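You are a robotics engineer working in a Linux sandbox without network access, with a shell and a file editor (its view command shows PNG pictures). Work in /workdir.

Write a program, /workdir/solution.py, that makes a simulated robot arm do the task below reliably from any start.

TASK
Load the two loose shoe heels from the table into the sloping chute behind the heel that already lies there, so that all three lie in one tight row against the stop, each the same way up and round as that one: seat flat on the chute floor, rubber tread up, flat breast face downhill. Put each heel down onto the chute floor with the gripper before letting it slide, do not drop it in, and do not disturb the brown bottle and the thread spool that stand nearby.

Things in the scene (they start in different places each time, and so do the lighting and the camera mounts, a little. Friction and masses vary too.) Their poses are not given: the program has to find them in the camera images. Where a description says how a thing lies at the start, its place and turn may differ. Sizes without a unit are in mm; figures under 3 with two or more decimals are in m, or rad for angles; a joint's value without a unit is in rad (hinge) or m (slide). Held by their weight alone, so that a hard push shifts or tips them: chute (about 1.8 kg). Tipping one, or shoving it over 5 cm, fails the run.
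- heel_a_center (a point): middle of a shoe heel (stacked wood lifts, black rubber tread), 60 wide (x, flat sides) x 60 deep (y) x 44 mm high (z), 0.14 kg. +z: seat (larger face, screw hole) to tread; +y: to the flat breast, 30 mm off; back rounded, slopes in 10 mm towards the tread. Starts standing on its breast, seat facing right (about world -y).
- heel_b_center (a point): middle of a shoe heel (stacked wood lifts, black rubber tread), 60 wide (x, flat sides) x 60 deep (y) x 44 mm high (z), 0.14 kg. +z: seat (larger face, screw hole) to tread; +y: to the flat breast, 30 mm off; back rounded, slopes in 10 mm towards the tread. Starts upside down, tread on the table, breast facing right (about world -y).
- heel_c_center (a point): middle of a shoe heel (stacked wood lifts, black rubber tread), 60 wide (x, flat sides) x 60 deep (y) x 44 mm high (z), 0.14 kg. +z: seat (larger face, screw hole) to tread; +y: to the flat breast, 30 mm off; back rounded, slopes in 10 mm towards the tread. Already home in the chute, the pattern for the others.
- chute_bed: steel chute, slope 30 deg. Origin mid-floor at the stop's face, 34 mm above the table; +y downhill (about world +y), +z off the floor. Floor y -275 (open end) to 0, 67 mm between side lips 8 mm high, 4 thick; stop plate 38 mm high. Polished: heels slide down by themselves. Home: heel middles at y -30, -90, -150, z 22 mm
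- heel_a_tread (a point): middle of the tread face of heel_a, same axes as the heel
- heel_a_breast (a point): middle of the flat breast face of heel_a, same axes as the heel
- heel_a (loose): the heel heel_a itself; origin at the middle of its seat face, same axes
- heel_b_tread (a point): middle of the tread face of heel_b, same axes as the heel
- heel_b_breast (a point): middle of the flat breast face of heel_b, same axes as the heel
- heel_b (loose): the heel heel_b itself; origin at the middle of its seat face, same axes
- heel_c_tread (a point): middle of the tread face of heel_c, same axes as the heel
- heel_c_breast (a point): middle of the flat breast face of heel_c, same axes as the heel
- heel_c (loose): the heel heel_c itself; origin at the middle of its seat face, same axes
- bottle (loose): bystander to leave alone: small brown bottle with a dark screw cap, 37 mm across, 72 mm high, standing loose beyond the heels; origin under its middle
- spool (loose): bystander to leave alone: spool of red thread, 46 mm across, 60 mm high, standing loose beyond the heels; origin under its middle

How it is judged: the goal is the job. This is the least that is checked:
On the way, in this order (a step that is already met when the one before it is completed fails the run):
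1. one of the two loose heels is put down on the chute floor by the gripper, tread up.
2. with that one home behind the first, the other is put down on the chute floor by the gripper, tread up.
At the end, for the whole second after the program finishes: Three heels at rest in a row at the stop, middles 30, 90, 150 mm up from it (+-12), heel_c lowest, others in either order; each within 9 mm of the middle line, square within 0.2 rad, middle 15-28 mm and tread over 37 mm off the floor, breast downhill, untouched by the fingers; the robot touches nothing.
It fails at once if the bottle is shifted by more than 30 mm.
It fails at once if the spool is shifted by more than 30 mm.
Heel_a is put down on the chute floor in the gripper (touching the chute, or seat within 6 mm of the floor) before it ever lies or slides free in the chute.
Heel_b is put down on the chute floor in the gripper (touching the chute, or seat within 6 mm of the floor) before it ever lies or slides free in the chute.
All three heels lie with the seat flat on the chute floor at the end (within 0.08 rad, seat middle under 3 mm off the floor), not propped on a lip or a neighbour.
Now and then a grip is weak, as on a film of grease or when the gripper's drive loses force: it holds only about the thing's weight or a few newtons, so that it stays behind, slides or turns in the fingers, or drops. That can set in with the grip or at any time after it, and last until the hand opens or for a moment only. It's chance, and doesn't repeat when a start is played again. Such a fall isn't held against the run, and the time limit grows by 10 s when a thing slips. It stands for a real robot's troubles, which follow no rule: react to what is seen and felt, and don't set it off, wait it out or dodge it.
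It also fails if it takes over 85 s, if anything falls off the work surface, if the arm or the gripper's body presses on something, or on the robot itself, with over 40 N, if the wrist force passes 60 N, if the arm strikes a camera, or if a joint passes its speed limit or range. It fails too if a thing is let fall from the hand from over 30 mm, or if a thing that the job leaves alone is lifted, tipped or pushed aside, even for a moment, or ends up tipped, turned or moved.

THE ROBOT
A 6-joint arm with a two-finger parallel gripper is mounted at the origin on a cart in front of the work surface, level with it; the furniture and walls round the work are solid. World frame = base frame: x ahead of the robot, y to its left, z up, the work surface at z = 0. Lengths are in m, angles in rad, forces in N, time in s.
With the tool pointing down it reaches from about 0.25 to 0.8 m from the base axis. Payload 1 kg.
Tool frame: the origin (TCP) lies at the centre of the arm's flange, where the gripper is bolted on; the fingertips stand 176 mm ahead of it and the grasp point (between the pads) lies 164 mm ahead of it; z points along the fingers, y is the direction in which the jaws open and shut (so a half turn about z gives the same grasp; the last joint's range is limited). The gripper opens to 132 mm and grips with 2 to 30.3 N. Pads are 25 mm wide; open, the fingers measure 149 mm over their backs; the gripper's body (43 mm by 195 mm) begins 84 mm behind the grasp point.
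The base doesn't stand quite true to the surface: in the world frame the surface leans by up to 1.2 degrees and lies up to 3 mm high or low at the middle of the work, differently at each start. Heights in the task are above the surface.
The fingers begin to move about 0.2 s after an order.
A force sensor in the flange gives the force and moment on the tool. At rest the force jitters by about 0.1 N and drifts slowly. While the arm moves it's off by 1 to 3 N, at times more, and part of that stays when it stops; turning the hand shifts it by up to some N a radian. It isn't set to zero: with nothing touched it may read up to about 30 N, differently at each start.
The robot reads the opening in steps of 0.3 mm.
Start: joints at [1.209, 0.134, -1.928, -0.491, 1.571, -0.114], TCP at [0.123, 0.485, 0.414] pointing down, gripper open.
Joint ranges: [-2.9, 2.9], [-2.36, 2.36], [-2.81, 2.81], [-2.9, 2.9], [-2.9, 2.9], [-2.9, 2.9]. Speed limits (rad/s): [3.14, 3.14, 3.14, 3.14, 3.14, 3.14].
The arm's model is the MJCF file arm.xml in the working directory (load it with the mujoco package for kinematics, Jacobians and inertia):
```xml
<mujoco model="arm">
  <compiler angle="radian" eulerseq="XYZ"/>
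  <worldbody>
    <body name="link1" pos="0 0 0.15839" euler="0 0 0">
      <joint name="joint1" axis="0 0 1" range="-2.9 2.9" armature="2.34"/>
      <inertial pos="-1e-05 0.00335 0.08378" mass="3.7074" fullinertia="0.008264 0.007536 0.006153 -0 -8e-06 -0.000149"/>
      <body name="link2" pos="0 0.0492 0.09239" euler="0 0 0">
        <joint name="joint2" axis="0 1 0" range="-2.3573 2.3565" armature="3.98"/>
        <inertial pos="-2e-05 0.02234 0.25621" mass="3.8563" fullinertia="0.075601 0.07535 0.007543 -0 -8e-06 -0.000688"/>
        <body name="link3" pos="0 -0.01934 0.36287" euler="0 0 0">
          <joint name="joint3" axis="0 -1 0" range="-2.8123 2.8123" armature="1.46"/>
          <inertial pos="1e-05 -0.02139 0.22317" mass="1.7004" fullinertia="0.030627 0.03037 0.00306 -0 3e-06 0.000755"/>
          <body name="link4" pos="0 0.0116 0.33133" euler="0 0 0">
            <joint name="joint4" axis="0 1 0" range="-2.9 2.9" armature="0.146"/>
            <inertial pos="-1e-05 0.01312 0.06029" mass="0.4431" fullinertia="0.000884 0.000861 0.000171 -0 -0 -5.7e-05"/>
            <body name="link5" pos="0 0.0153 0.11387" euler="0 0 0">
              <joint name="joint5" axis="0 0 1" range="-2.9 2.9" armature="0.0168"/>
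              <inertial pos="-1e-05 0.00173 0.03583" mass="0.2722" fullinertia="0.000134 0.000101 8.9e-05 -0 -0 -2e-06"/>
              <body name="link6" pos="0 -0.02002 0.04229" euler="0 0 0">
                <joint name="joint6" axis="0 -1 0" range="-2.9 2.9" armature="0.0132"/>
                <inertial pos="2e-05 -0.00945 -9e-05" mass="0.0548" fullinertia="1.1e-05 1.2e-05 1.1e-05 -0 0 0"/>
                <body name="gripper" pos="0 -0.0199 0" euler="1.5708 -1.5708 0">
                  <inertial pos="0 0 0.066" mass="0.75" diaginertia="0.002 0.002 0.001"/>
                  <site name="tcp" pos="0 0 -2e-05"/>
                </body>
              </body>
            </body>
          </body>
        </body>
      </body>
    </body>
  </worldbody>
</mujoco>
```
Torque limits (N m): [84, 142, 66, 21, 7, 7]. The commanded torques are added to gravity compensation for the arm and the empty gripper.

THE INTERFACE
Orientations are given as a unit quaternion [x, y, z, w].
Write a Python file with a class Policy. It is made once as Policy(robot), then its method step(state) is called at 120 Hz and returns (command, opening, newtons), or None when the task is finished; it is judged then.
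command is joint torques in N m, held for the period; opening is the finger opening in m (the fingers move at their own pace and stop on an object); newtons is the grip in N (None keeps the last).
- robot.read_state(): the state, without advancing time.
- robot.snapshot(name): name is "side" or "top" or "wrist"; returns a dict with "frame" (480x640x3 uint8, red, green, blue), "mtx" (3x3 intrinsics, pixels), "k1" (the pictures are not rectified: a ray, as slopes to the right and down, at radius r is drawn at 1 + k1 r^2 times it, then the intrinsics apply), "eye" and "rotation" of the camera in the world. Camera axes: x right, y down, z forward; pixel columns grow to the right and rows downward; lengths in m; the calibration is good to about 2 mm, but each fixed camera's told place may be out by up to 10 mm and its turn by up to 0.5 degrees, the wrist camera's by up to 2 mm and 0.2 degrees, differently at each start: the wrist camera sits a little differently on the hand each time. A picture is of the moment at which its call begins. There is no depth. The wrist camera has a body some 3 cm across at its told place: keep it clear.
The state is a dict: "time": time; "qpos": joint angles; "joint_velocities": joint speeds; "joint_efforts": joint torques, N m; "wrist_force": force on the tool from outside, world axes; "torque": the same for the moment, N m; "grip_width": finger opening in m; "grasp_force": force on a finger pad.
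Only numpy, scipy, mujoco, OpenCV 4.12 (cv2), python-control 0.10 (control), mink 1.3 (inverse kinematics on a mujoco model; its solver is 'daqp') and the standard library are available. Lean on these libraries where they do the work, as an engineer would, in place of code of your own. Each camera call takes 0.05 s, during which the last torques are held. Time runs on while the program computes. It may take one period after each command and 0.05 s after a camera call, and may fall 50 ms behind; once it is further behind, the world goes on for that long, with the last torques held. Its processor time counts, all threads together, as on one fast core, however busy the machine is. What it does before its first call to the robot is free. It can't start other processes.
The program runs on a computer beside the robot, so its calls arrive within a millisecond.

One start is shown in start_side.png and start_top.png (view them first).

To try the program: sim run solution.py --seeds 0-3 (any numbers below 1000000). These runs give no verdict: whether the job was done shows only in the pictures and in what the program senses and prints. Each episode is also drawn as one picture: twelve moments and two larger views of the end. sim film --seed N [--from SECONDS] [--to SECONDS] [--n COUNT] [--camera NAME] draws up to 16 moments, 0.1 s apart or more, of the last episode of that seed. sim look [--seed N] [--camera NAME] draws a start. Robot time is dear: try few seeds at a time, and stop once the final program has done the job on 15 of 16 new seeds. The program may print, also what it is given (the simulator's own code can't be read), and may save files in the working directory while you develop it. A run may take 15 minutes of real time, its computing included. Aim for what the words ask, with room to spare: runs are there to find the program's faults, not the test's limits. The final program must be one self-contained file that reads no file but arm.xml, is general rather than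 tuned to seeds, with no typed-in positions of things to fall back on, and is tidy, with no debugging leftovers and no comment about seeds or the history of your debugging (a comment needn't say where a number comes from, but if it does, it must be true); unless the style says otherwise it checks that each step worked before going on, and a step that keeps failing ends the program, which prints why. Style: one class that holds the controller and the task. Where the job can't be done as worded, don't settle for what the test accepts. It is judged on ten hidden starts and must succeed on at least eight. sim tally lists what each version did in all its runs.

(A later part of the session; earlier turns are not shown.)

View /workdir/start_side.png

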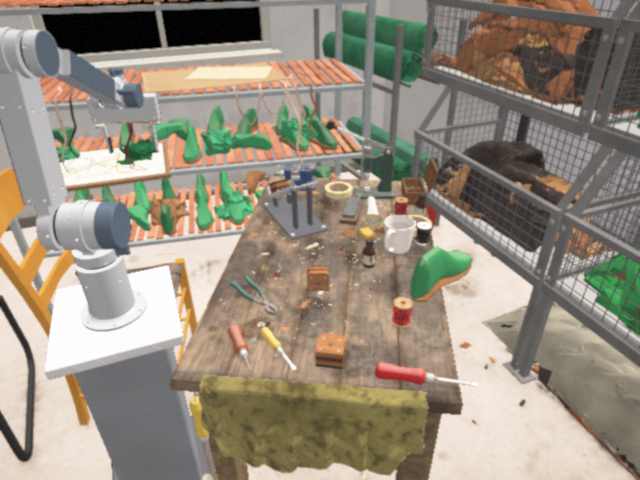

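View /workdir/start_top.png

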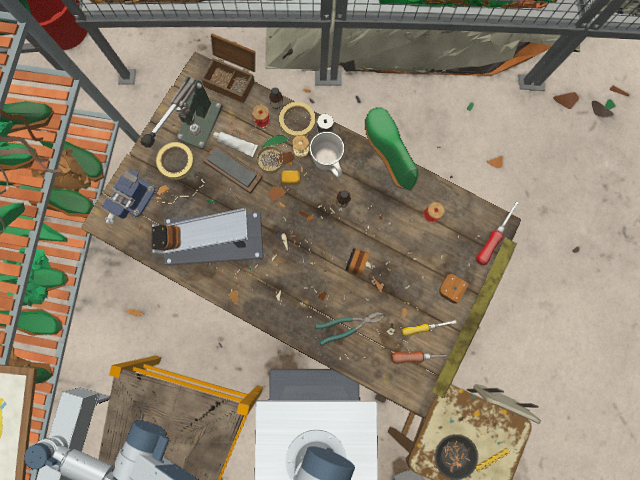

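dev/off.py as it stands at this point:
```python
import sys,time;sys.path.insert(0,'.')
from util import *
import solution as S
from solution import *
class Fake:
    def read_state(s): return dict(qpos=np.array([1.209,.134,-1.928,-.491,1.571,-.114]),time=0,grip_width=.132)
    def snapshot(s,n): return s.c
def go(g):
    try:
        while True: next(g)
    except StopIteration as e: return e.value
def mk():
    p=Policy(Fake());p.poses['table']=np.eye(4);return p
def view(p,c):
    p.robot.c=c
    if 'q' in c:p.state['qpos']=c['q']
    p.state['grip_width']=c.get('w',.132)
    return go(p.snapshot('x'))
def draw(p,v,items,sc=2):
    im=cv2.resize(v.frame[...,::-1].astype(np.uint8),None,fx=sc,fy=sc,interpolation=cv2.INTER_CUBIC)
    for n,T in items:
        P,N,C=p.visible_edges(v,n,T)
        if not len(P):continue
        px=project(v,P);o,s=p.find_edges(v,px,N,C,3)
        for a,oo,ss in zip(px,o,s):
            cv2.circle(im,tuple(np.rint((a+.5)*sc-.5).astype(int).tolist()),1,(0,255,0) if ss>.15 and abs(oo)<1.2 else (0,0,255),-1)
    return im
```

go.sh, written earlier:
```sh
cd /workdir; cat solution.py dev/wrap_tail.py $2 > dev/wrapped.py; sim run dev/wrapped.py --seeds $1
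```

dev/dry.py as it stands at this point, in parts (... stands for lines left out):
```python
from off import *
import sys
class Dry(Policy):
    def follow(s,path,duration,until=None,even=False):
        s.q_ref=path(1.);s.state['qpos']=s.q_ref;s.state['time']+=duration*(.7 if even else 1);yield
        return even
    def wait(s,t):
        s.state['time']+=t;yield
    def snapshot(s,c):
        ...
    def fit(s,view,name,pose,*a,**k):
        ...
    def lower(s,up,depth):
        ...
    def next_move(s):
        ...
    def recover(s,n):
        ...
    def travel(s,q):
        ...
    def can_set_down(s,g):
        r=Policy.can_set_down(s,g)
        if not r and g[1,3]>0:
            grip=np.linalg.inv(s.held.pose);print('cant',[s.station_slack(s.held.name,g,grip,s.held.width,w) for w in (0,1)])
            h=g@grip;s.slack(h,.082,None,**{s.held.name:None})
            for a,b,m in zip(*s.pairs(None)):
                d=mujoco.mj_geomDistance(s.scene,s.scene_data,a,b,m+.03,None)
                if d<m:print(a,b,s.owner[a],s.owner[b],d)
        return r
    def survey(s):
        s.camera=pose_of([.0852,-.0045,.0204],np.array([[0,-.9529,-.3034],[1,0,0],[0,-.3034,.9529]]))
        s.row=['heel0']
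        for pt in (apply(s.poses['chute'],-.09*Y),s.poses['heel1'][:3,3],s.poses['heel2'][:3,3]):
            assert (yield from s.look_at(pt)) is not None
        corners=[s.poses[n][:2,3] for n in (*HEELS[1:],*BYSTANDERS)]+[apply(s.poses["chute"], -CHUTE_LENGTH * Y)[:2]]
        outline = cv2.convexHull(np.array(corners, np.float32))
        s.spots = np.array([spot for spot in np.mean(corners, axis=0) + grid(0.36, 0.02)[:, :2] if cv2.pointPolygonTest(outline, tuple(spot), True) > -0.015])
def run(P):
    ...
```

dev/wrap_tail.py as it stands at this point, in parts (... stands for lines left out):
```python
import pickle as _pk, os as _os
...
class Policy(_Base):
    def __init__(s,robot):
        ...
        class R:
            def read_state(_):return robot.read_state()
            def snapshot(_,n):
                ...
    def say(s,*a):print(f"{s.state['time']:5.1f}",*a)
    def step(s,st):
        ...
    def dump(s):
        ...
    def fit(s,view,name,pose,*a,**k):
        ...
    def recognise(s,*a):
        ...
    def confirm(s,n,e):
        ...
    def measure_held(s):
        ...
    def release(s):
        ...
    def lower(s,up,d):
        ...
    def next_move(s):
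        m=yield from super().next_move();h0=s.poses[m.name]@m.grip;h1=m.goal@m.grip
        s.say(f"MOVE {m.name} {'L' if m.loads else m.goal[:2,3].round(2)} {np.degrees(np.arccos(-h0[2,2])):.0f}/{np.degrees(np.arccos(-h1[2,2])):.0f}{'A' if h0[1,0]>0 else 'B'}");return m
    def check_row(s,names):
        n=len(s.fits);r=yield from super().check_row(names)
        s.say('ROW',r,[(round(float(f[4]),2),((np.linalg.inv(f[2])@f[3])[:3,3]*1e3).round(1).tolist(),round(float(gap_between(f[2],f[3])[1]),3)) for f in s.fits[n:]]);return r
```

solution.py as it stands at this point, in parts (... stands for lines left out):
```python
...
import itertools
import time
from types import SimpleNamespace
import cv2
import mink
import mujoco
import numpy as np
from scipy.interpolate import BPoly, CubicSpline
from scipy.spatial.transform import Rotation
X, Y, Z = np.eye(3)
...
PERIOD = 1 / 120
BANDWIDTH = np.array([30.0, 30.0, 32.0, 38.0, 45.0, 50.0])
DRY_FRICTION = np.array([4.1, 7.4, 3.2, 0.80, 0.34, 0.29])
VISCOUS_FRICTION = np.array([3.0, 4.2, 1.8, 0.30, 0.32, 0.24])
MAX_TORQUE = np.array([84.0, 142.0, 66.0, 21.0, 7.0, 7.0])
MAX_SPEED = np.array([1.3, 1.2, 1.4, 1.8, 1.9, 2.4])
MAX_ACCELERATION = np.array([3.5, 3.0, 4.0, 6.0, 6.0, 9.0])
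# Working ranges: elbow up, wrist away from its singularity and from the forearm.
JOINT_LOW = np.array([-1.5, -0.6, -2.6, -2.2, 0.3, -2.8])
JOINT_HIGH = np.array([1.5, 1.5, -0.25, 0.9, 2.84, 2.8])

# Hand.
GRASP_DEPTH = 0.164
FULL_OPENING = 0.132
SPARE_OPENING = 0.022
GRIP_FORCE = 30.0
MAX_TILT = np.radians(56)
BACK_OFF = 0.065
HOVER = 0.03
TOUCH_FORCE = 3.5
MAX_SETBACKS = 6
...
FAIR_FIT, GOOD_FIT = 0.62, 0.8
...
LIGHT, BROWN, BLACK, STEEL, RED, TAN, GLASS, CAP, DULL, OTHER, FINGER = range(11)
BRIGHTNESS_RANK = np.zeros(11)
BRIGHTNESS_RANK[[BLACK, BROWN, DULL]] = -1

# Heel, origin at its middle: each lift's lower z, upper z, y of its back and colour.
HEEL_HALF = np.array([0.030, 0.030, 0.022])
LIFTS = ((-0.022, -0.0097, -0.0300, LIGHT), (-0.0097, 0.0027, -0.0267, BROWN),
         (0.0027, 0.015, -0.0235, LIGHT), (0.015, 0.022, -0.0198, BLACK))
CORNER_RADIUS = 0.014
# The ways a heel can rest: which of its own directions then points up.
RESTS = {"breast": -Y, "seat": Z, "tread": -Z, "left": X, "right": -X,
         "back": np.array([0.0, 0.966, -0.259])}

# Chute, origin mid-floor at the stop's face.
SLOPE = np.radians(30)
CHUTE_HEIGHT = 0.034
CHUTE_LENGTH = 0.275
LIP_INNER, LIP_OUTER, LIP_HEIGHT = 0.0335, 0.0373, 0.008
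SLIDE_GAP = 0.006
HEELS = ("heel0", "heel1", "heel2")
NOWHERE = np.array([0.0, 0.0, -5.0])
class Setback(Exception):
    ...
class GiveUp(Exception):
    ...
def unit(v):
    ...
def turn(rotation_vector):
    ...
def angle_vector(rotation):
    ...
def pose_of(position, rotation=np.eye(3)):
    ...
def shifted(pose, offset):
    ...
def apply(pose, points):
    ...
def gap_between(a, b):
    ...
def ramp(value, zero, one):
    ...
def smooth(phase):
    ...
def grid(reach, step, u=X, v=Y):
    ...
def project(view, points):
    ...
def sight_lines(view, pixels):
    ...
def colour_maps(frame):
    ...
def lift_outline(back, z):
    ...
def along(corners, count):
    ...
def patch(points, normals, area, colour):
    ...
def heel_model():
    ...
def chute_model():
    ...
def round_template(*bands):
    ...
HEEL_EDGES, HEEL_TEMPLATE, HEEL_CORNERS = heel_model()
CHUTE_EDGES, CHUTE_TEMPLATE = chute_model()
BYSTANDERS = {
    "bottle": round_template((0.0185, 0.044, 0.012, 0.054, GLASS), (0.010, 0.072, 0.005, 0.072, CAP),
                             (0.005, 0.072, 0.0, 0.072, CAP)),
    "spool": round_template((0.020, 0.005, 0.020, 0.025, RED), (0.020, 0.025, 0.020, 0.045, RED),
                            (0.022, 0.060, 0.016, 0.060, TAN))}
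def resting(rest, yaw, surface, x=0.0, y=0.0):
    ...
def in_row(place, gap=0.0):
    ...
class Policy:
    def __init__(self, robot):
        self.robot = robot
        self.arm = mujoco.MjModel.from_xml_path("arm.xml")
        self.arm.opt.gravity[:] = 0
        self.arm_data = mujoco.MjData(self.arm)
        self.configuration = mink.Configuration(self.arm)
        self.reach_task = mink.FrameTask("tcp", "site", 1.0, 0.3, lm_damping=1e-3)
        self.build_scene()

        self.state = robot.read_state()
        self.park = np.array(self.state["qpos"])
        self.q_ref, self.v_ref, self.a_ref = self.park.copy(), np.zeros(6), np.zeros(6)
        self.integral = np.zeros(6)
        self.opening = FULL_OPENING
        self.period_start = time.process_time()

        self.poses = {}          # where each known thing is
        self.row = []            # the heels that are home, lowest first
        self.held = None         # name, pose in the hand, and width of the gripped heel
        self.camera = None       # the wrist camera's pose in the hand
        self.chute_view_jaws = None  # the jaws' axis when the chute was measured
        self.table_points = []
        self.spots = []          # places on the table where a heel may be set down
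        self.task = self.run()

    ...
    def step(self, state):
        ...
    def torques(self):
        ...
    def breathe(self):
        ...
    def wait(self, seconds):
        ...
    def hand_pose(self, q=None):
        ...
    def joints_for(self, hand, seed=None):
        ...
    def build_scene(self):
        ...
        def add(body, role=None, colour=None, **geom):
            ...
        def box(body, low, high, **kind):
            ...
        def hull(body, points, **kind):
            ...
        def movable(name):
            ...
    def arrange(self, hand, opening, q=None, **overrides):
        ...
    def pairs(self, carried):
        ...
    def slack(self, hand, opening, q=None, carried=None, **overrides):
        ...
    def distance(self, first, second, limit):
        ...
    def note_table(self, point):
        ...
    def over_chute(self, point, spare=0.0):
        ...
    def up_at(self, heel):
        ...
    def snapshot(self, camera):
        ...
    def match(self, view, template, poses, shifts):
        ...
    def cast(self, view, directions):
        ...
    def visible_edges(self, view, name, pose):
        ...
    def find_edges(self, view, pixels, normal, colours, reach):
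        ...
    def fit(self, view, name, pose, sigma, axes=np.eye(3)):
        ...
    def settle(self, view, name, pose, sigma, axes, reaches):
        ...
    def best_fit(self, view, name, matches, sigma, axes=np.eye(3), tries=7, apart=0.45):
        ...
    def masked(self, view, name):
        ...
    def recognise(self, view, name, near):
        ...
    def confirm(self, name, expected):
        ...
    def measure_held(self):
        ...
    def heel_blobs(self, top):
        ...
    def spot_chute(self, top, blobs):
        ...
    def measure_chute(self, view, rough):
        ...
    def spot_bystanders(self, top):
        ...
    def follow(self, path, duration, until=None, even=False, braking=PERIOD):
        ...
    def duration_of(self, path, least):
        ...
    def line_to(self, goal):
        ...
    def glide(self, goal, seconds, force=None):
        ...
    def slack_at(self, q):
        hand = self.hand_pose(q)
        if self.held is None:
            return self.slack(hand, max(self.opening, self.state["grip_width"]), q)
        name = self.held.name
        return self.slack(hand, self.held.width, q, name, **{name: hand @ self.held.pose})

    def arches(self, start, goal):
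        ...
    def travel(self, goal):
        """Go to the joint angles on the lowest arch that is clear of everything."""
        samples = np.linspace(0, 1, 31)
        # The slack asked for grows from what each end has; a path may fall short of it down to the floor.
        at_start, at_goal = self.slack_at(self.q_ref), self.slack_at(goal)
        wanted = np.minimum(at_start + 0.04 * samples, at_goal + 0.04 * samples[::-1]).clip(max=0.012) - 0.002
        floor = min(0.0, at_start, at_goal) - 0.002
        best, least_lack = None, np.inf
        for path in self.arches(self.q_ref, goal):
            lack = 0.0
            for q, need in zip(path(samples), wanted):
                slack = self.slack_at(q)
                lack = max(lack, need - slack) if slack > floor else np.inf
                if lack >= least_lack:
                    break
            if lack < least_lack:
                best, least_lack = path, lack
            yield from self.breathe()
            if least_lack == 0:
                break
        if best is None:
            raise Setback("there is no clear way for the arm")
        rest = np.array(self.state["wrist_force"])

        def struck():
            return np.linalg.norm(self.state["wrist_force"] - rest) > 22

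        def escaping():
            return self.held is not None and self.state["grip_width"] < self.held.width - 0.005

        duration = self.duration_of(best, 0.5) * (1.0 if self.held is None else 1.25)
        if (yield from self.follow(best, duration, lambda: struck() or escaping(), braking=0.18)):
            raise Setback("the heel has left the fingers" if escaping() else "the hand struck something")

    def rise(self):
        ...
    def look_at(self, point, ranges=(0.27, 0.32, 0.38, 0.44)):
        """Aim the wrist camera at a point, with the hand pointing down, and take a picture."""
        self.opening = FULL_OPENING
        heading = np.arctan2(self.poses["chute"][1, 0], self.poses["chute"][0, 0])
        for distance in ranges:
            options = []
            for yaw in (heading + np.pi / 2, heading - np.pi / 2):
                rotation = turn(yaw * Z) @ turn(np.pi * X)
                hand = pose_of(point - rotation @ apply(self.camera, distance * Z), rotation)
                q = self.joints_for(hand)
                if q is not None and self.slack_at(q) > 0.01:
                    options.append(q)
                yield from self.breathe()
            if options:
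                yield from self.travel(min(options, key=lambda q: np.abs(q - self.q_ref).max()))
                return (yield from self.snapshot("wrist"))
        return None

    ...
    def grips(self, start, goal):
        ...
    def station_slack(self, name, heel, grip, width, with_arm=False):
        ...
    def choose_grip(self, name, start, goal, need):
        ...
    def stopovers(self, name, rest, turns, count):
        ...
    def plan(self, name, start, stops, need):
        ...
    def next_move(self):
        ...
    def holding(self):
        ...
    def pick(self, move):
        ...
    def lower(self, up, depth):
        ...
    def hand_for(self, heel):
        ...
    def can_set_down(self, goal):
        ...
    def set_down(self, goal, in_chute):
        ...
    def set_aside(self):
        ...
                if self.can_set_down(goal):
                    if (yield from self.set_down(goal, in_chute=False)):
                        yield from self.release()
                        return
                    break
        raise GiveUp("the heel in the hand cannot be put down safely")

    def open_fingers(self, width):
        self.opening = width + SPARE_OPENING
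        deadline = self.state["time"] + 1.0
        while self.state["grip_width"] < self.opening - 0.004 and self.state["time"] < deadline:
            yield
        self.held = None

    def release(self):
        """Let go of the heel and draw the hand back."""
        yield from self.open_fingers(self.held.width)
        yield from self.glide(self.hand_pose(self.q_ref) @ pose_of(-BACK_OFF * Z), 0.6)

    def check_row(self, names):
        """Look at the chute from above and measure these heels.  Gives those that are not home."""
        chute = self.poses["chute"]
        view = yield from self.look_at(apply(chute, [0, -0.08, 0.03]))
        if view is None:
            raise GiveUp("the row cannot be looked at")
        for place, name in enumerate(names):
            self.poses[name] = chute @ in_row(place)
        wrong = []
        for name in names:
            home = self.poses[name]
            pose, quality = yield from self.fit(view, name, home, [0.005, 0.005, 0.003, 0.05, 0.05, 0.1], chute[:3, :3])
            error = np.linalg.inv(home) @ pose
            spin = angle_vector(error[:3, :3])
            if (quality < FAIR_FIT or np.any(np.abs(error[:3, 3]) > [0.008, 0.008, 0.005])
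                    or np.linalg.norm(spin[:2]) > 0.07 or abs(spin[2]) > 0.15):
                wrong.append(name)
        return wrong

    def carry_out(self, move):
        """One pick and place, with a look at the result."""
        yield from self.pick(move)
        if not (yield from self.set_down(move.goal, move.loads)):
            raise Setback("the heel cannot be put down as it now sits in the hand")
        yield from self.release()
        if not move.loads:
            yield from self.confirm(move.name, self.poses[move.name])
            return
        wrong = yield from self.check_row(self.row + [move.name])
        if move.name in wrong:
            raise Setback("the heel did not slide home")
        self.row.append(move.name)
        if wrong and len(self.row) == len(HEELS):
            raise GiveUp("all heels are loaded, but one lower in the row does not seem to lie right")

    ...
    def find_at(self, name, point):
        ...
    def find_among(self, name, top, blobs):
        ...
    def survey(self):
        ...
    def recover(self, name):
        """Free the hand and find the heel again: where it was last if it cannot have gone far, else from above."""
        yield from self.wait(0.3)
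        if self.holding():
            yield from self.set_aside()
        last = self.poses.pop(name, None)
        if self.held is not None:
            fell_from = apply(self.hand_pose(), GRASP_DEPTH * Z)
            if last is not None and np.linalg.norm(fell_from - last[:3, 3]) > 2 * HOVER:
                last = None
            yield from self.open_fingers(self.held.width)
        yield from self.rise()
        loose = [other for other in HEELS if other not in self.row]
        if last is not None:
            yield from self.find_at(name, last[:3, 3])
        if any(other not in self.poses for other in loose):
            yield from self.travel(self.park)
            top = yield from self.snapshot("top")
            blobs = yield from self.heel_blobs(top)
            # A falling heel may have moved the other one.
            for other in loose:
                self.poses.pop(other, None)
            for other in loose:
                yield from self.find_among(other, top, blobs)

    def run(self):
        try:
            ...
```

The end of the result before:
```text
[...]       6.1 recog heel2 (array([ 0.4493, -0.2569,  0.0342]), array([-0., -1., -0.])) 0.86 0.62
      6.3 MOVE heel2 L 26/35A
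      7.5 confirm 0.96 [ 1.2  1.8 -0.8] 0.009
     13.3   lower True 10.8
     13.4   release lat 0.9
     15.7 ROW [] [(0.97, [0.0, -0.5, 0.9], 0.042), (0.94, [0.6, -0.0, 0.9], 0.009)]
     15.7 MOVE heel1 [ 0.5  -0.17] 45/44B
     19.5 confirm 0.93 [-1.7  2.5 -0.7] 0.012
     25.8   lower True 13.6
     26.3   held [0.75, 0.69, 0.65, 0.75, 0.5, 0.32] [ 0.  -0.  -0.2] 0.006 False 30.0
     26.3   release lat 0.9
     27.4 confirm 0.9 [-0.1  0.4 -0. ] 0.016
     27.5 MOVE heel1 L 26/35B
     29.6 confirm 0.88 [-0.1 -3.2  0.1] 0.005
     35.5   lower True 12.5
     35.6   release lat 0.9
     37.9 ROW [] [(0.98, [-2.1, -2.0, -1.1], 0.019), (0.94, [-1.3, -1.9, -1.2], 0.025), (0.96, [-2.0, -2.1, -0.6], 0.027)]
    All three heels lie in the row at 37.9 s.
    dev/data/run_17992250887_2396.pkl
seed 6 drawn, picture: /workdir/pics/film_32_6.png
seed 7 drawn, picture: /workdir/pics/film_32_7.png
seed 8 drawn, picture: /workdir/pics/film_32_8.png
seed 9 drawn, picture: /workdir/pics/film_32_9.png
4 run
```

```bash
cd /workdir; sim film --seed 8 --from 17.3 --to 18.4 --n 6 --camera side; sim film --seed 8 --from 17.3 --to 18.4 --n 6 --camera top;sim film --seed 8 --from 17.3 --to 18.4 --n 6 --camera wrist; cat > dev/t5.py <<'E'
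from off import *
shots,L,fits=pickle.load(open(glob.glob('dev/data/run*_215.pkl')[-1],'rb'));p=mk()
p.poses=[x for x in fits if shots[x[0]]['t']<17.2][-1][5]
for r in L[(L[:,0]>17.4)&(L[:,0]<18.2)][::3]:
    q=r[13:19];h=p.hand_pose(q);sl=p.slack(h,r[34],q)
    D=[(round(p.distance(a,b,.1)*1e3,1),int(a),str(p.owner[a]),int(b),str(p.owner[b])) for a,b,m in zip(*p.pairs(None))]
    print(round(r[0],2),q.round(2),r[31:34].round(1),round(sl*1e3,1),sorted(D)[:2])
E
python dev/t5.py
```

```text
picture: /workdir/pics/part_0_8.png
picture: /workdir/pics/part_1_8.png
picture: /workdir/pics/part_2_8.png
17.41 [ 0.5   0.61 -1.37 -0.41  1.56 -1.17] [1.5 1.8 5.4] 20.0 [(78.9, 6, 'finger0', 13, 'heel1'), (82.9, 7, 'finger1', 13, 'heel1')]
17.43 [ 0.5   0.61 -1.37 -0.4   1.55 -1.17] [1.5 2.1 5.1] 20.0 [(76.8, 6, 'finger0', 13, 'heel1'), (81.0, 7, 'finger1', 13, 'heel1')]
17.46 [ 0.49  0.61 -1.38 -0.4   1.54 -1.17] [-0.1  1.4  5.2] 20.0 [(74.5, 6, 'finger0', 13, 'heel1'), (78.8, 7, 'finger1', 13, 'heel1')]
17.48 [ 0.49  0.61 -1.39 -0.4   1.53 -1.17] [0.4 1.1 4.2] 20.0 [(71.7, 6, 'finger0', 13, 'heel1'), (76.5, 7, 'finger1', 13, 'heel1')]
17.51 [ 0.48  0.6  -1.39 -0.4   1.52 -1.17] [0.6 1.5 5.1] 20.0 [(69.3, 6, 'finger0', 13, 'heel1'), (74.8, 7, 'finger1', 13, 'heel1')]
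17.53 [ 0.46  0.6  -1.4  -0.4   1.5  -1.16] [0.  1.7 4.9] 20.0 [(68.2, 6, 'finger0', 13, 'heel1'), (71.1, 7, 'finger1', 24, 'chute')]
17.56 [ 0.45  0.6  -1.41 -0.4   1.49 -1.16] [-0.2  2.4  5.5] 20.0 [(62.3, 7, 'finger1', 24, 'chute'), (64.2, 6, 'finger0', 25, 'chute')]
17.58 [ 0.43  0.59 -1.43 -0.39  1.46 -1.16] [-1.2  2.2  5.5] 20.0 [(52.1, 7, 'finger1', 24, 'chute'), (54.7, 6, 'finger0', 25, 'chute')]
17.61 [ 0.42  0.59 -1.44 -0.39  1.44 -1.15] [0.2 2.6 6.2] 20.0 [(40.8, 7, 'finger1', 24, 'chute'), (43.9, 6, 'finger0', 25, 'chute')]
17.63 [ 0.4   0.58 -1.46 -0.39  1.41 -1.15] [0.4 2.6 7.1] 20.0 [(28.4, 7, 'finger1', 24, 'chute'), (32.0, 6, 'finger0', 25, 'chute')]
17.66 [ 0.37  0.57 -1.48 -0.39  1.38 -1.14] [1.9 3.3 8.1] 12.4 [(15.4, 7, 'finger1', 24, 'chute'), (19.1, 6, 'finger0', 25, 'chute')]
17.68 [ 0.35  0.57 -1.5  -0.39  1.35 -1.14] [0.3 3.1 6.2] 2.3 [(5.3, 6, 'finger0', 25, 'chute'), (7.3, 7, 'finger1', 24, 'chute')]
17.71 [ 0.33  0.56 -1.52 -0.38  1.33 -1.13] [-18.5  17.3  28. ] -6.0 [(-3.0, 6, 'finger0', 25, 'chute'), (1.7, 6, 'finger0', 23, 'chute')]
17.73 [ 0.3   0.56 -1.54 -0.38  1.3  -1.12] [ 1.7 -0.1  3.6] -4.4 [(-1.4, 6, 'finger0', 25, 'chute'), (-0.7, 6, 'finger0', 23, 'chute')]
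17.76 [ 0.28  0.55 -1.56 -0.38  1.26 -1.12] [ 1.  -1.6  4.3] 10.5 [(13.5, 6, 'finger0', 23, 'chute'), (14.1, 6, 'finger0', 25, 'chute')]
17.78 [ 0.26  0.55 -1.58 -0.38  1.23 -1.12] [ 1.3 -2.8  4.1] 20.0 [(26.8, 6, 'finger0', 23, 'chute'), (27.3, 6, 'finger0', 25, 'chute')]
17.81 [ 0.25  0.55 -1.59 -0.38  1.22 -1.11] [ 0.6 -2.4  2.8] 20.0 [(35.7, 6, 'finger0', 23, 'chute'), (36.2, 6, 'finger0', 25, 'chute')]
17.83 [ 0.24  0.55 -1.6  -0.39  1.2  -1.11] [ 0.8 -1.3  3.7] 20.0 [(41.4, 6, 'finger0', 23, 'chute'), (41.7, 6, 'finger0', 25, 'chute')]
17.86 [ 0.24  0.55 -1.6  -0.39  1.2  -1.11] [ 0.  -1.3  4.1] 20.0 [(44.2, 6, 'finger0', 23, 'chute'), (44.5, 6, 'finger0', 25, 'chute')]
17.88 [ 0.24  0.55 -1.6  -0.39  1.2  -1.11] [ 0.3 -1.4  4.2] 20.0 [(44.5, 6, 'finger0', 23, 'chute'), (44.9, 6, 'finger0', 25, 'chute')]
17.91 [ 0.24  0.55 -1.6  -0.39  1.2  -1.11] [-0.2  3.8  7. ] 20.0 [(44.1, 6, 'finger0', 23, 'chute'), (44.4, 6, 'finger0', 25, 'chute')]
17.93 [ 0.24  0.55 -1.6  -0.39  1.2  -1.11] [ 1.  -0.5  5.1] 20.0 [(44.2, 6, 'finger0', 23, 'chute'), (44.6, 6, 'finger0', 25, 'chute')]
17.96 [ 0.24  0.55 -1.6  -0.39  1.2  -1.11] [0.2 2.1 5.2] 20.0 [(44.1, 6, 'finger0', 23, 'chute'), (44.4, 6, 'finger0', 25, 'chute')]
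17.98 [ 0.24  0.55 -1.6  -0.39  1.2  -1.11] [1.3 0.5 6.4] 20.0 [(44.2, 6, 'finger0', 23, 'chute'), (44.5, 6, 'finger0', 25, 'chute')]
18.01 [ 0.24  0.55 -1.6  -0.39  1.2  -1.11] [-0.   1.8  4.6] 20.0 [(44.1, 6, 'finger0', 23, 'chute'), (44.5, 6, 'finger0', 25, 'chute')]
18.03 [ 0.24  0.55 -1.6  -0.39  1.2  -1.11] [0.8 1.4 5.8] 20.0 [(44.2, 6, 'finger0', 23, 'chute'), (44.5, 6, 'finger0', 25, 'chute')]
18.06 [ 0.24  0.55 -1.6  -0.39  1.2  -1.11] [0.6 1.8 5.3] 20.0 [(44.1, 6, 'finger0', 23, 'chute'), (44.5, 6, 'finger0', 25, 'chute')]
18.08 [ 0.24  0.55 -1.6  -0.39  1.2  -1.11] [0.7 1.3 4.9] 20.0 [(44.2, 6, 'finger0', 23, 'chute'), (44.5, 6, 'finger0', 25, 'chute')]
18.11 [ 0.24  0.55 -1.6  -0.39  1.2  -1.11] [0.7 1.4 6. ] 20.0 [(44.2, 6, 'finger0', 23, 'chute'), (44.5, 6, 'finger0', 25, 'chute')]
18.13 [ 0.24  0.55 -1.6  -0.39  1.2  -1.11] [0.3 1.3 5. ] 20.0 [(44.1, 6, 'finger0', 23, 'chute'), (44.5, 6, 'finger0', 25, 'chute')]
18.16 [ 0.24  0.55 -1.6  -0.39  1.2  -1.11] [0.7 1.4 5.3] 20.0 [(44.2, 6, 'finger0', 23, 'chute'), (44.5, 6, 'finger0', 25, 'chute')]
18.18 [ 0.24  0.55 -1.6  -0.39  1.2  -1.11] [0.6 1.4 5.5] 20.0 [(44.2, 6, 'finger0', 23, 'chute'), (44.5, 6, 'finger0', 25, 'chute')]
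```

```bash
cd /workdir; cat > dev/t6.py <<'E'
from off import *
ims=[]
for k in('2230','1370','2396'):
    shots,L,fits=pickle.load(open(glob.glob('dev/data/run*_%s.pkl'%k)[-1],'rb'));p=mk()
    C=[f for f in fits if f[1]=='chute'][0][3]
    for i,n,T0,T,q,P in fits:
        if n=='heel0':
            E=np.linalg.inv(C@in_row(0))@T;print(k,i,E[:3,3]*1e3,angle_vector(E[:3,:3]),q)
            p.poses=dict(P);v=view(p,shots[i]);u,w=(project(v,T[:3,3])*4).astype(int)
            ims.append(draw(p,v,[(n,C@in_row(0))],4)[max(0,w-300):max(0,w-300)+600,u-300:u+300])
cv2.imwrite('pics/z1.png',tile(ims,3))
E
python dev/t6.py
```

View /workdir/pics/z1.png

```text
2230 2 [0.212  0.0497 0.1433] [-0.0124  0.0044 -0.0069] 0.9523809523809523
2230 10 [ 0.2845 -1.0884  1.8329] [-0.041   0.0056 -0.0061] 0.9473684210526315
2230 22 [ 0.3286 -1.0685  1.8096] [-0.0406  0.0049 -0.0055] 0.9473684210526315
1370 2 [-0.1278  0.2184  0.387 ] [-0.0105 -0.0048  0.0011] 0.9714285714285714
1370 10 [-0.1629 -0.7388  1.7756] [-0.0297 -0.002   0.0008] 0.8421052631578947
1370 22 [-0.15   -0.7218  1.6981] [-0.0327 -0.003   0.0006] 0.8315789473684211
2396 2 [0.1737 0.0113 0.1014] [-0.0201  0.006  -0.0038] 0.9204545454545454
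2396 10 [ 0.0297 -0.5252  0.8794] [-0.0412  0.0096 -0.0031] 0.96875
2396 22 [-2.0588 -1.9822 -1.1182] [-0.0155  0.0114 -0.0011] 0.9821428571428571
```

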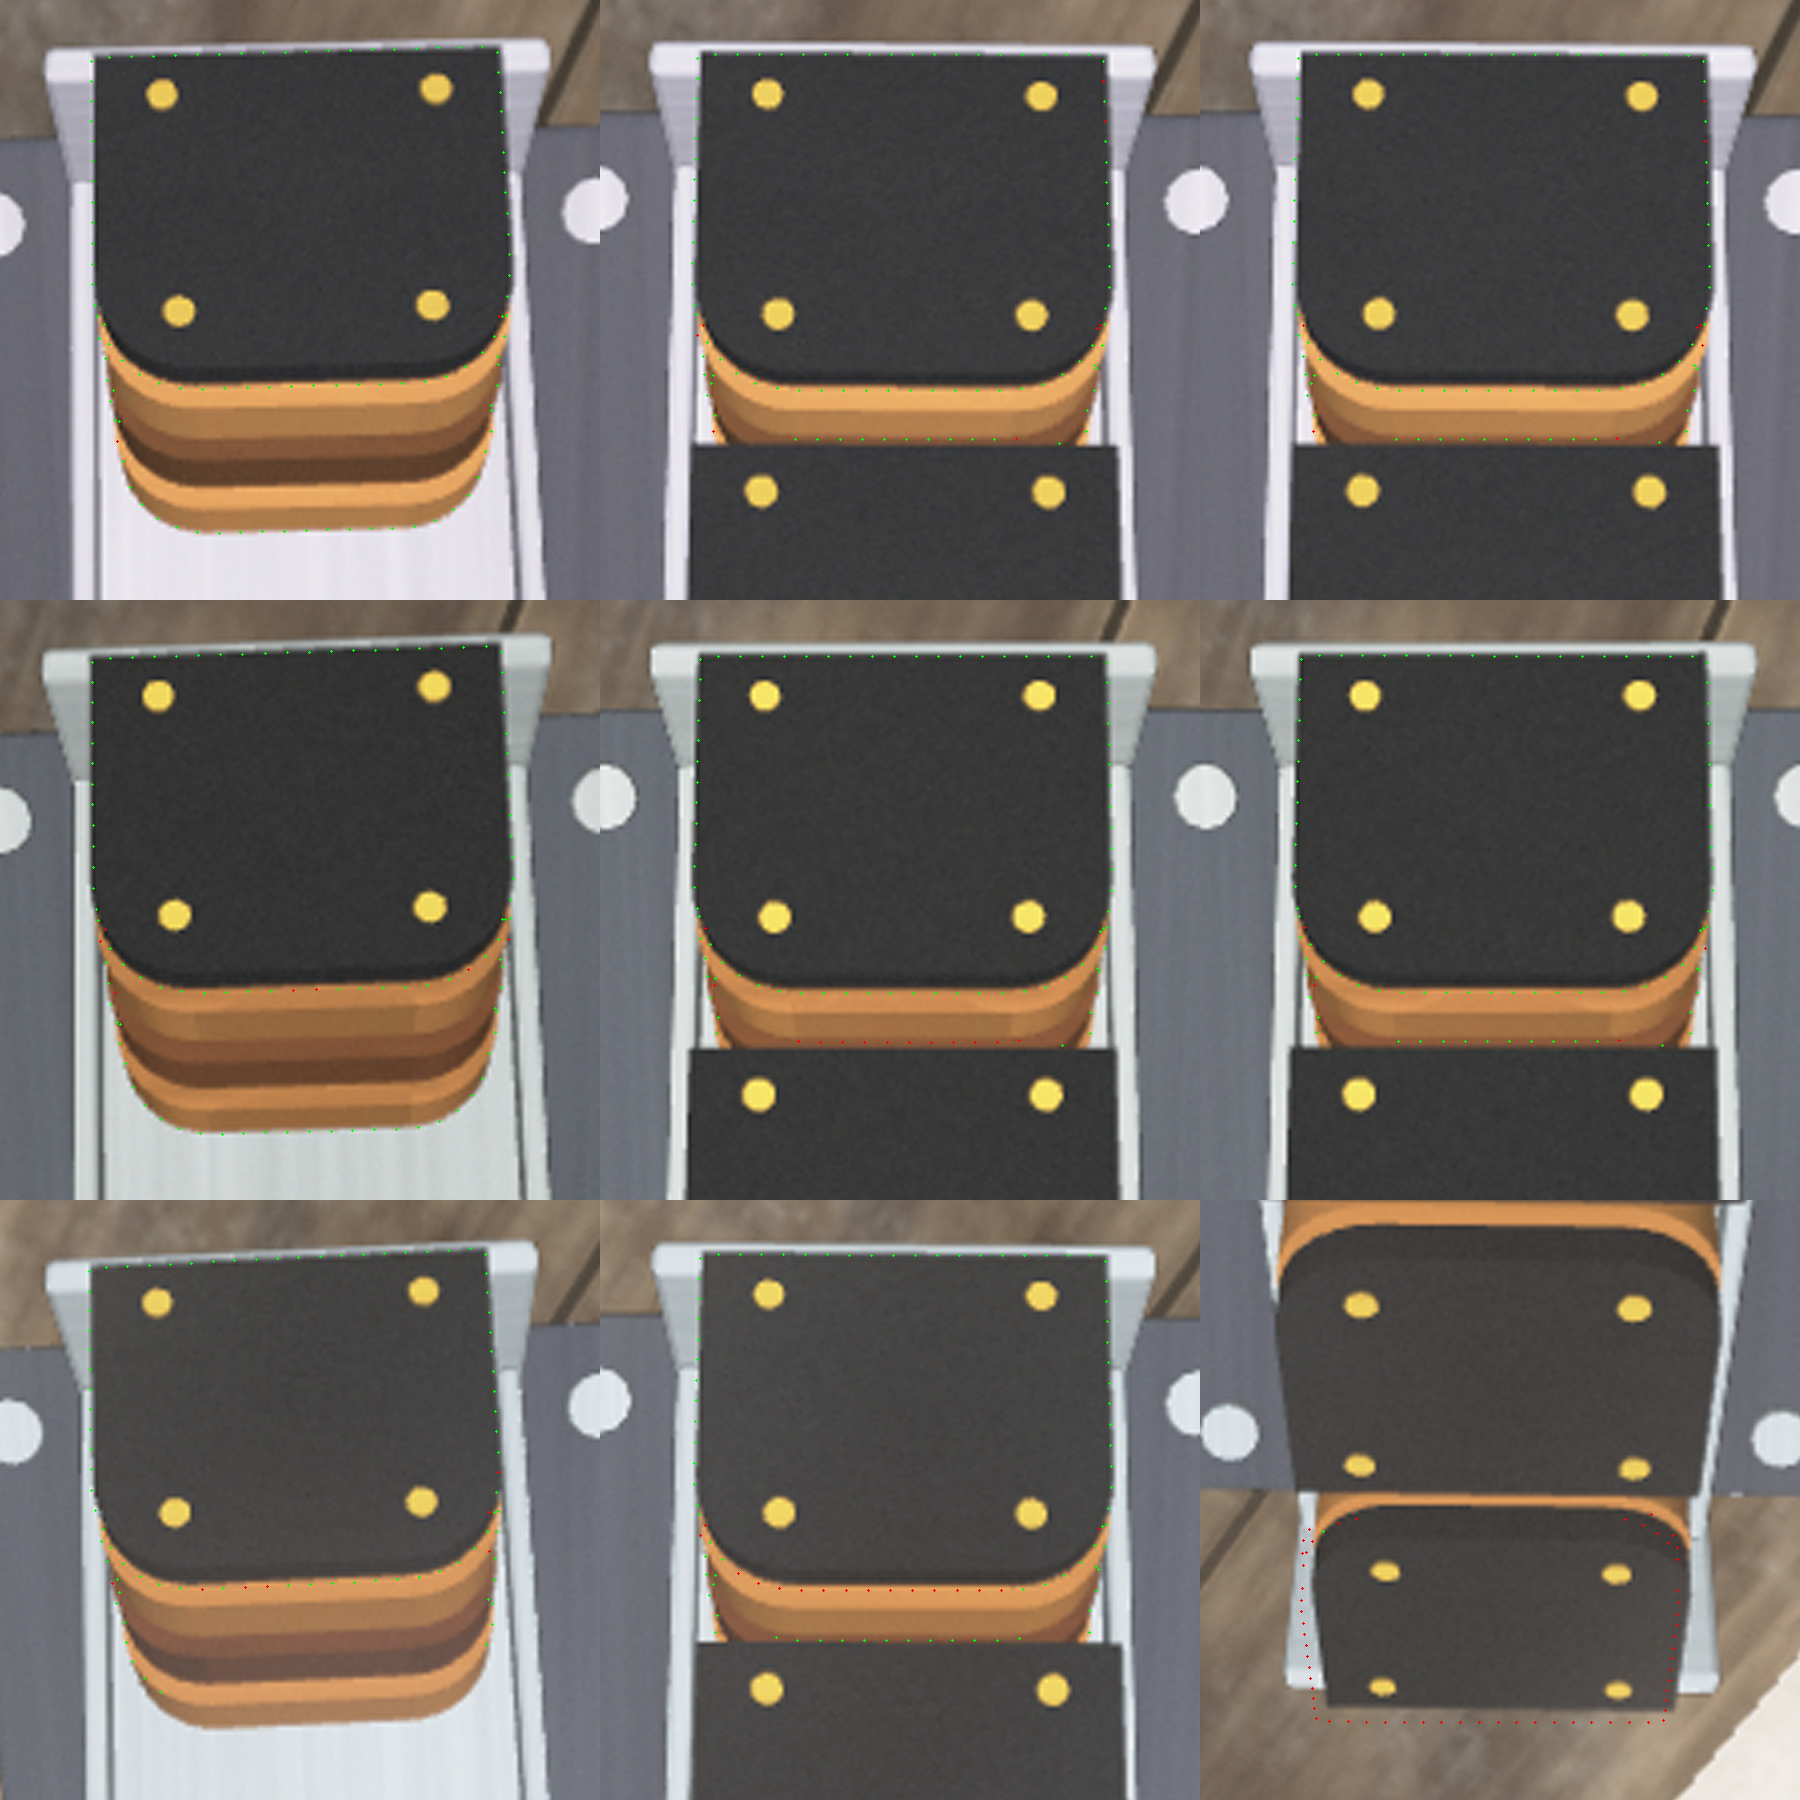

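```bash
cd /workdir; grep -n "FULL_OPENING\|self.opening\|np.linspace(0, 1, 31)" solution.py; python - <<'E'
exec(open('dev/ed.py').read())
rep("FULL_OPENING = 0.132\n","")
rep("        self.opening = FULL_OPENING\n        self.period_start","        self.opening = 2 * HEEL_HALF[0] + SPARE_OPENING\n        self.period_start")
rep("        self.opening = FULL_OPENING\n        heading","        heading")
rep("""self.slack(hand, max(self.opening, self.state["grip_width"]), q)""","self.slack(hand, self.opening, q)")
rep("""        samples = np.linspace(0, 1, 31)
""","""        if self.held is None:
            # The path is checked for one opening, so the fingers must have reached it.
            yield from self.await_fingers()
        samples = np.linspace(0, 1, 49)
""")
rep("np.minimum(at_start + 0.04 * samples, at_goal + 0.04 * samples[::-1]).clip(max=0.012) - 0.002",
    "np.minimum(at_start + 0.06 * samples, at_goal + 0.06 * samples[::-1]).clip(max=0.02) - 0.002")
rep("""                if lack >= least_lack:
                    break
""","""                if lack >= least_lack:
                    break
                yield from self.breathe()
""")
between("    def open_fingers(","    def release(",'''    def await_fingers(self):
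        deadline = self.state["time"] + 1.0
        while abs(self.state["grip_width"] - self.opening) > 0.004 and self.state["time"] < deadline:
            yield

    def open_fingers(self, width):
        self.opening = width + SPARE_OPENING
        yield from self.await_fingers()
        self.held = None

''')
between("    def check_row(","    def carry_out(",'''    def check_row(self, names):
        """Look at the chute, which a knock may have moved, and at these heels.  Gives those that are not home."""
        chute = self.poses["chute"]
        view = yield from self.look_at(apply(chute, [0, -0.08, 0.03]))
        if view is None:
            raise GiveUp("the row cannot be looked at")
        seen = {}
        self.poses.update({name: chute @ in_row(place) for place, name in enumerate(names)})
        for name in names:
            seen[name] = yield from self.fit(view, name, self.poses[name],
                                             [0.005, 0.005, 0.003, 0.04, 0.04, 0.1], chute[:3, :3])
        pattern, quality = seen[HEELS[0]]
        if quality > GOOD_FIT:
            start = chute @ pose_of(Y * (np.linalg.inv(chute @ in_row(0)) @ pattern)[1, 3])
            moved, quality = yield from self.fit(view, "chute", start, [0.005, 1e-4, 1e-4, 1e-3, 1e-3, 0.05],
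                                                 chute[:3, :3])
            if quality > GOOD_FIT:
                self.poses["chute"], self.chute_view_jaws = moved, view.hand[:3, 1]
        wrong = []
        for place, name in enumerate(names):
            pose, quality = seen[name]
            self.poses[name] = self.poses["chute"] @ in_row(place)
            error = np.linalg.inv(self.poses[name]) @ pose
            spin = angle_vector(error[:3, :3])
            if (quality < FAIR_FIT or np.any(np.abs(error[:3, 3]) > [0.008, 0.008, 0.005])
                    or np.linalg.norm(spin[:2]) > 0.07 or abs(spin[2]) > 0.15):
                wrong.append(name)
        return wrong

''')
rep("""                yield from self.find_among(other, top, blobs)

""","""                yield from self.find_among(other, top, blobs)
            yield from self.check_row(self.row)

""")
rep("-0.0198, BLACK","-0.0195, BLACK")
save()
s=open('dev/dry.py').read()
s=s.replace("even=False):","even=False,braking=0):").replace("    def survey(s):","""    def check_row(s,names):
        yield from s.look_at(apply(s.poses['chute'],[0,-.08,.03]));s.poses[names[-1]]=s.poses['chute']@in_row(len(names)-1);return []
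    def survey(s):""").replace("p.txt='';","p.txt='';p.chute_view_jaws=X;p.state['grip_width']=.082;")
open('dev/dry.py','w').write(s)
E
python dev/dry.py
```

```text
38:FULL_OPENING = 0.132
269:        self.opening = FULL_OPENING
293:        return self.torques(), self.opening, GRIP_FORCE
798:            return self.slack(hand, max(self.opening, self.state["grip_width"]), q)
813:        samples = np.linspace(0, 1, 31)
857:        self.opening = FULL_OPENING
981:        self.opening = move.width + SPARE_OPENING
995:        self.opening = 0.0
1086:        self.opening = width + SPARE_OPENING
1088:        while self.state["grip_width"] < self.opening - 0.004 and self.state["time"] < deadline:
All three heels lie in the row at 33.6 s.
 | 1 L 25/35A 0.02s | 2 [ 0.48 -0.12] 45/45A 0.16s | 2 L 25/35A 0.09s
All three heels lie in the row at 34.4 s.
 | 1 L 25/35A 0.03s | 2 [ 0.56 -0.16] 45/45A 0.32s | 2 L 25/35A 0.19s
All three heels lie in the row at 33.1 s.
 | 2 L 10/50A 0.03s | 1 [ 0.54 -0.2 ] 45/45A 0.22s | 1 L 25/35A 0.11s
All three heels lie in the row at 40.9 s.
 | 2 L 25/35A 0.02s | 1 [ 0.5  -0.14] 0/0A 0.44s | 1 [ 0.5  -0.14] 45/45A 0.18s | 1 L 25/35A 0.08s
All three heels lie in the row at 32.6 s.
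 | 2 L 25/35A 0.02s | 1 [ 0.52 -0.17] 45/45A 0.16s | 1 L 25/35A 0.08s
All three heels lie in the row at 34.1 s.
 | 2 L 20/40A 0.02s | 1 [ 0.54 -0.17] 45/45A 0.18s | 1 L 25/35A 0.08s
All three heels lie in the row at 34.0 s.
 | 2 L 25/35A 0.03s | 1 [ 0.5  -0.08] 35/55A 0.18s | 1 L 25/35A 0.08s
All three heels lie in the row at 33.5 s.
 | 2 L 25/35A 0.02s | 1 [ 0.55 -0.13] 45/45A 0.16s | 1 L 25/35A 0.08s
All three heels lie in the row at 33.3 s.
 | 1 L 25/35A 0.02s | 2 [ 0.49 -0.1 ] 45/45A 0.15s | 2 L 25/35A 0.08s
All three heels lie in the row at 34.4 s.
 | 2 L 25/35A 0.02s | 1 [ 0.51 -0.17] 45/45B 0.14s | 1 L 25/35B 0.08s
All three heels lie in the row at 33.5 s.
 | 1 L 25/35A 0.02s | 2 [ 0.48 -0.09] 45/45A 0.19s | 2 L 25/35A 0.09s
All three heels lie in the row at 32.8 s.
 | 2 L 25/35A 0.02s | 1 [ 0.51 -0.17] 45/45A 0.13s | 1 L 25/35A 0.08s
All three heels lie in the row at 32.2 s.
 | 2 L 25/35A 0.02s | 1 [ 0.51 -0.16] 45/45A 0.14s | 1 L 25/35A 0.08s
All three heels lie in the row at 33.3 s.
 | 2 L 15/45A 0.02s | 1 [ 0.54 -0.13] 45/45A 0.14s | 1 L 25/35A 0.07s
All three heels lie in the row at 41.2 s.
 | 1 L 25/35A 0.02s | 2 [ 0.5  -0.17] 0/0A 0.34s | 2 [ 0.5  -0.17] 45/45A 0.14s | 2 L 25/35A 0.08s
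All three heels lie in the row at 35.3 s.
 | 1 L 25/35A 0.02s | 2 [ 0.51 -0.2 ] 55/35B 0.13s | 2 L 25/35B 0.06s
```

```bash
cd /workdir; cat > dev/mkinj.sh <<'E'
cat > dev/inj.py <<F

_B2=Policy
class Policy(_B2):
    MODE,GRIP,DELAY='$1',$2,$3
    n=0;was=False;t0=None
    def step(s,st):
        r=super().step(st)
        if r is None:return r
        h=s.held is not None
        if h and not s.was:
            s.n+=1
            if s.n==s.GRIP:s.t0=st['time']+s.DELAY
        s.was=h
        if h and s.n==s.GRIP and st['time']>s.t0 and r[1]==0:
            if s.MODE=='weak':return r[0],r[1],2.0
            if st['time']<s.t0+.25:return r[0],0.068,r[2]
        return r
F
E
bash dev/go.sh 8-8; bash dev/mkinj.sh drop 2 2.0; bash dev/go.sh 10-10 dev/inj.py;  bash dev/mkinj.sh drop 1 2.3; bash dev/go.sh 11-11 dev/inj.py; bash dev/mkinj.sh weak 1 0; bash dev/go.sh 12-12 dev/inj.py
```

```text
seed 8: ran (37.91 s)
  peaks (forces smoothed over 0.04 s; joint_speed as a share of its limit): {'wrist_N': 4.06, 'joint_speed': 0.61}
  printed:
      2.3 chute 0.97 [-0.1839  0.0005 -0.1712] [-0.5205  0.0019  0.1165]
      5.6 recog heel1 (array([ 0.4975, -0.3307,  0.0318]), array([-0., -1., -0.])) 0.86 0.65
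      7.3 recog heel2 (array([ 0.4852, -0.1239,  0.023 ]), array([-0.,  0., -1.])) 0.95 0.63
      7.5 MOVE heel1 L 26/35A
      8.9 confirm 1.0 [0.3 1.1 0.1] 0.004
     15.0   lower True 10.8
     15.1   release lat -0.6
     17.4 chute 0.97 [-0.0815  0.     -0.0056] [-0.5205  0.002   0.1167]
     17.4 ROW [] [(0.96, [0.1, -0.7, 1.3], 0.025), (0.97, [0.1, -0.4, 1.3], 0.003), (0.97, [-0.1, 0.0, -0.0], 0.0)]
     17.5 MOVE heel2 [ 0.49 -0.1 ] 45/45A
     19.1 confirm 0.96 [ 0.2 -0.1  0.9] 0.005
     25.2   lower True 12.1
     25.3   release lat -0.7
     26.4 confirm 1.0 [ 0.3 -0.  -0. ] 0.006
     26.4 MOVE heel2 L 25/35A
     28.3 confirm 0.97 [-0.1  0.4  0.3] 0.008
     34.1   lower True 10.4
     34.2   release lat -0.6
     36.6 chute 0.97 [ 0.0066  0.     -0.0046] [-0.5205  0.002   0.1166]
     36.6 ROW [] [(0.98, [0.2, 0.4, 0.7], 0.015), (0.94, [0.2, 0.5, 1.2], 0.009), (0.98, [-0.0, 0.5, 0.5], 0.004), (0.97, [0.0, 0.0, -0.0], 0.0)]
    All three heels lie in the row at 36.6 s.
    dev/data/run_17992261146_215.pkl
seed 8 drawn, picture: /workdir/pics/film_33_8.png
1 run
seed 10: ran (38.16 s)
  peaks (forces smoothed over 0.04 s; joint_speed as a share of its limit): {'wrist_N': 3.27, 'joint_speed': 0.72}
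  printed:
      2.4 chute 0.97 [-0.6852  0.005  -0.346 ] [-0.509   0.004  -0.1316]
      5.1 recog heel1 (array([ 0.556 , -0.2701,  0.0281]), array([-0., -1.,  0.])) 0.92 0.58
      7.1 recog heel2 (array([ 0.4759, -0.1223,  0.023 ]), array([-0.,  0., -1.])) 0.93 0.6
      7.2 MOVE heel1 L 30/31A
      8.7 confirm 0.97 [-0.  -0.4 -0.2] 0.015
     14.8   lower True 10.1
     14.9   release lat -1.2
     17.2 chute 0.98 [ 0.0165  0.     -0.0081] [-0.509   0.0039 -0.1316]
     17.2 ROW [] [(0.96, [0.5, 0.4, 0.6], 0.018), (0.92, [0.2, 0.2, 1.6], 0.011), (0.98, [0.0, 0.0, -0.0], 0.0)]
     17.3 MOVE heel2 [ 0.48 -0.12] 45/45A
     18.8 confirm 1.0 [0.  0.5 0.1] 0.007
    Setback at 22.9 s: the heel has left the fingers
     26.6 recog heel2 (array([ 0.4287, -0.1268,  0.0241]), array([-0.,  0.,  1.])) 0.96 0.63
     26.6 MOVE heel2 L 10/19A
     27.9 confirm 0.98 [-0.5 -1.1 -1.5] 0.013
     34.8   lower True 10.3
     34.8   release lat -1.2
     36.9 chute 0.98 [ 0.0176  0.     -0.0034] [-0.509   0.004  -0.1316]
     36.9 ROW [] [(0.96, [0.5, 0.1, 0.5], 0.017), (0.92, [0.1, -0.0, 1.4], 0.014), (0.97, [0.6, 0.1, 1.2], 0.006), (0.98, [0.0, 0.0, -0.0], 0.0)]
    All three heels lie in the row at 36.9 s.
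    dev/data/run_17992262085_1812.pkl
seed 10 drawn, picture: /workdir/pics/film_34_10.png
1 run
seed 11: ran (51.06 s)
  peaks (forces smoothed over 0.04 s; joint_speed as a share of its limit): {'wrist_N': 3.4, 'joint_speed': 0.76}
  printed:
      2.6 chute 0.99 [ 0.5979 -0.0001 -0.1377] [-0.5241 -0.0019 -0.1936]
      4.8 recog heel1 (array([ 0.5462, -0.1407,  0.0187]), array([ 0.,  0., -1.])) 0.97 0.72
      6.7 recog heel2 (array([ 0.479 , -0.3443,  0.0295]), array([ 0., -1., -0.])) 0.96 0.78
      6.8 MOVE heel2 L 26/35A
      8.1 confirm 0.98 [-0.   1.2 -1.6] 0.008
    Setback at 12.5 s: the heel has left the fingers
     20.4 recog heel1 (array([ 0.5442, -0.1392,  0.0197]), array([ 0.,  0., -1.])) 0.83 0.78
     22.9 recog heel2 (array([0.5952, 0.2779, 0.092 ]), array([ 0. , -0.5,  0.9])) 0.93 0.68
     23.7 chute 1.0 [-2.7584 -0.     -0.0033] [-0.5241  0.0002 -0.1899]
     23.7 ROW [] [(0.97, [-2.8, 1.6, 1.1], 0.018), (1.0, [-2.8, -0.0, -0.0], 0.004)]
     23.7 MOVE heel2 L 6/5B
     24.5 confirm 0.96 [ 0.4 -1.   1.1] 0.011
     29.1   lower True 10.5
     29.1   release lat 0.6
     30.8 chute 0.91 [-0.7509 -0.     -0.0058] [-0.5241  0.0012 -0.1882]
     30.8 ROW [] [(0.99, [-0.8, 0.2, 0.9], 0.016), (0.93, [-0.3, 0.0, 0.4], 0.02), (0.91, [-0.8, -0.0, -0.0], 0.002)]
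     30.9 MOVE heel1 [ 0.55 -0.21] 45/45B
     32.5 confirm 0.99 [ 0.1 -0.2  0.6] 0.009
     38.5   lower True 11.1
     38.5   release lat 0.6
     39.6 confirm 0.95 [-0.5  0.4 -0.2] 0.009
     39.6 MOVE heel1 L 26/35B
     41.5 confirm 0.98 [ 0.  -1.  -0.9] 0.02
     47.1   lower True 9.8
     47.2   release lat 0.7
     49.8 chute 0.91 [-0.0311 -0.      0.0035] [-0.5242  0.0013 -0.1882]
     49.8 ROW [] [(0.99, [-0.1, 0.0, 0.9], 0.016), (0.93, [0.3, 0.8, -0.1], 0.01), (0.93, [0.1, -0.3, 1.0], 0.012), (0.91, [-0.0, -0.0, 0.0], 0.0)]
    All three heels lie in the row at 49.8 s.
    dev/data/run_17992263089_3757.pkl
seed 11 drawn, picture: /workdir/pics/film_35_11.png
1 run
seed 12: ran (39.75 s)
  peaks (forces smoothed over 0.04 s; joint_speed as a share of its limit): {'wrist_N': 2.56, 'joint_speed': 0.76}
  printed:
      2.6 chute 0.99 [ 0.6654 -0.0004 -0.1803] [-0.5255 -0.0037 -0.1342]
      5.1 recog heel1 (array([ 0.5158, -0.196 ,  0.0252]), array([ 0.,  0., -1.])) 0.98 0.75
      6.5 recog heel2 (array([ 0.4242, -0.2543,  0.0333]), array([ 0., -1., -0.])) 0.95 0.7
      6.7 MOVE heel2 L 25/35A
      7.8 confirm 0.96 [0.8 1.3 0.4] 0.012
     14.0   lower True 12.6
     14.1   release lat -0.0
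     16.4 chute 0.98 [-0.1391  0.     -0.0095] [-0.5255 -0.0036 -0.1341]
     16.4 ROW [] [(0.97, [-0.5, -0.4, 0.6], 0.027), (0.86, [0.2, -0.2, 0.9], 0.01), (0.98, [-0.1, 0.0, -0.0], 0.0)]
     16.4 MOVE heel1 [ 0.51 -0.16] 45/45B
     20.8 confirm 0.99 [ 1.4  1.9 -0.9] 0.011
     26.8   lower True 12.7
     27.0   release lat -0.2
     28.1 confirm 0.91 [-0.2  0.3 -0.2] 0.011
     28.1 MOVE heel1 L 25/35B
     29.9 confirm 0.94 [-0.2 -3.6  0.4] 0.029
     35.8   lower True 13.5
     35.9   release lat -0.2
     38.5 chute 0.74 [ 0.1925  0.     -0.0314] [-0.5251 -0.0032 -0.1335]
     38.5 ROW [] [(0.98, [0.1, -2.1, -1.3], 0.016), (0.95, [0.7, -1.2, -2.4], 0.014), (0.95, [0.7, -2.2, -1.1], 0.018), (0.74, [0.2, 0.0, -0.0], 0.001)]
    All three heels lie in the row at 38.5 s.
    dev/data/run_17992264030_2459.pkl
seed 12 drawn, picture: /workdir/pics/film_36_12.png
1 run
```

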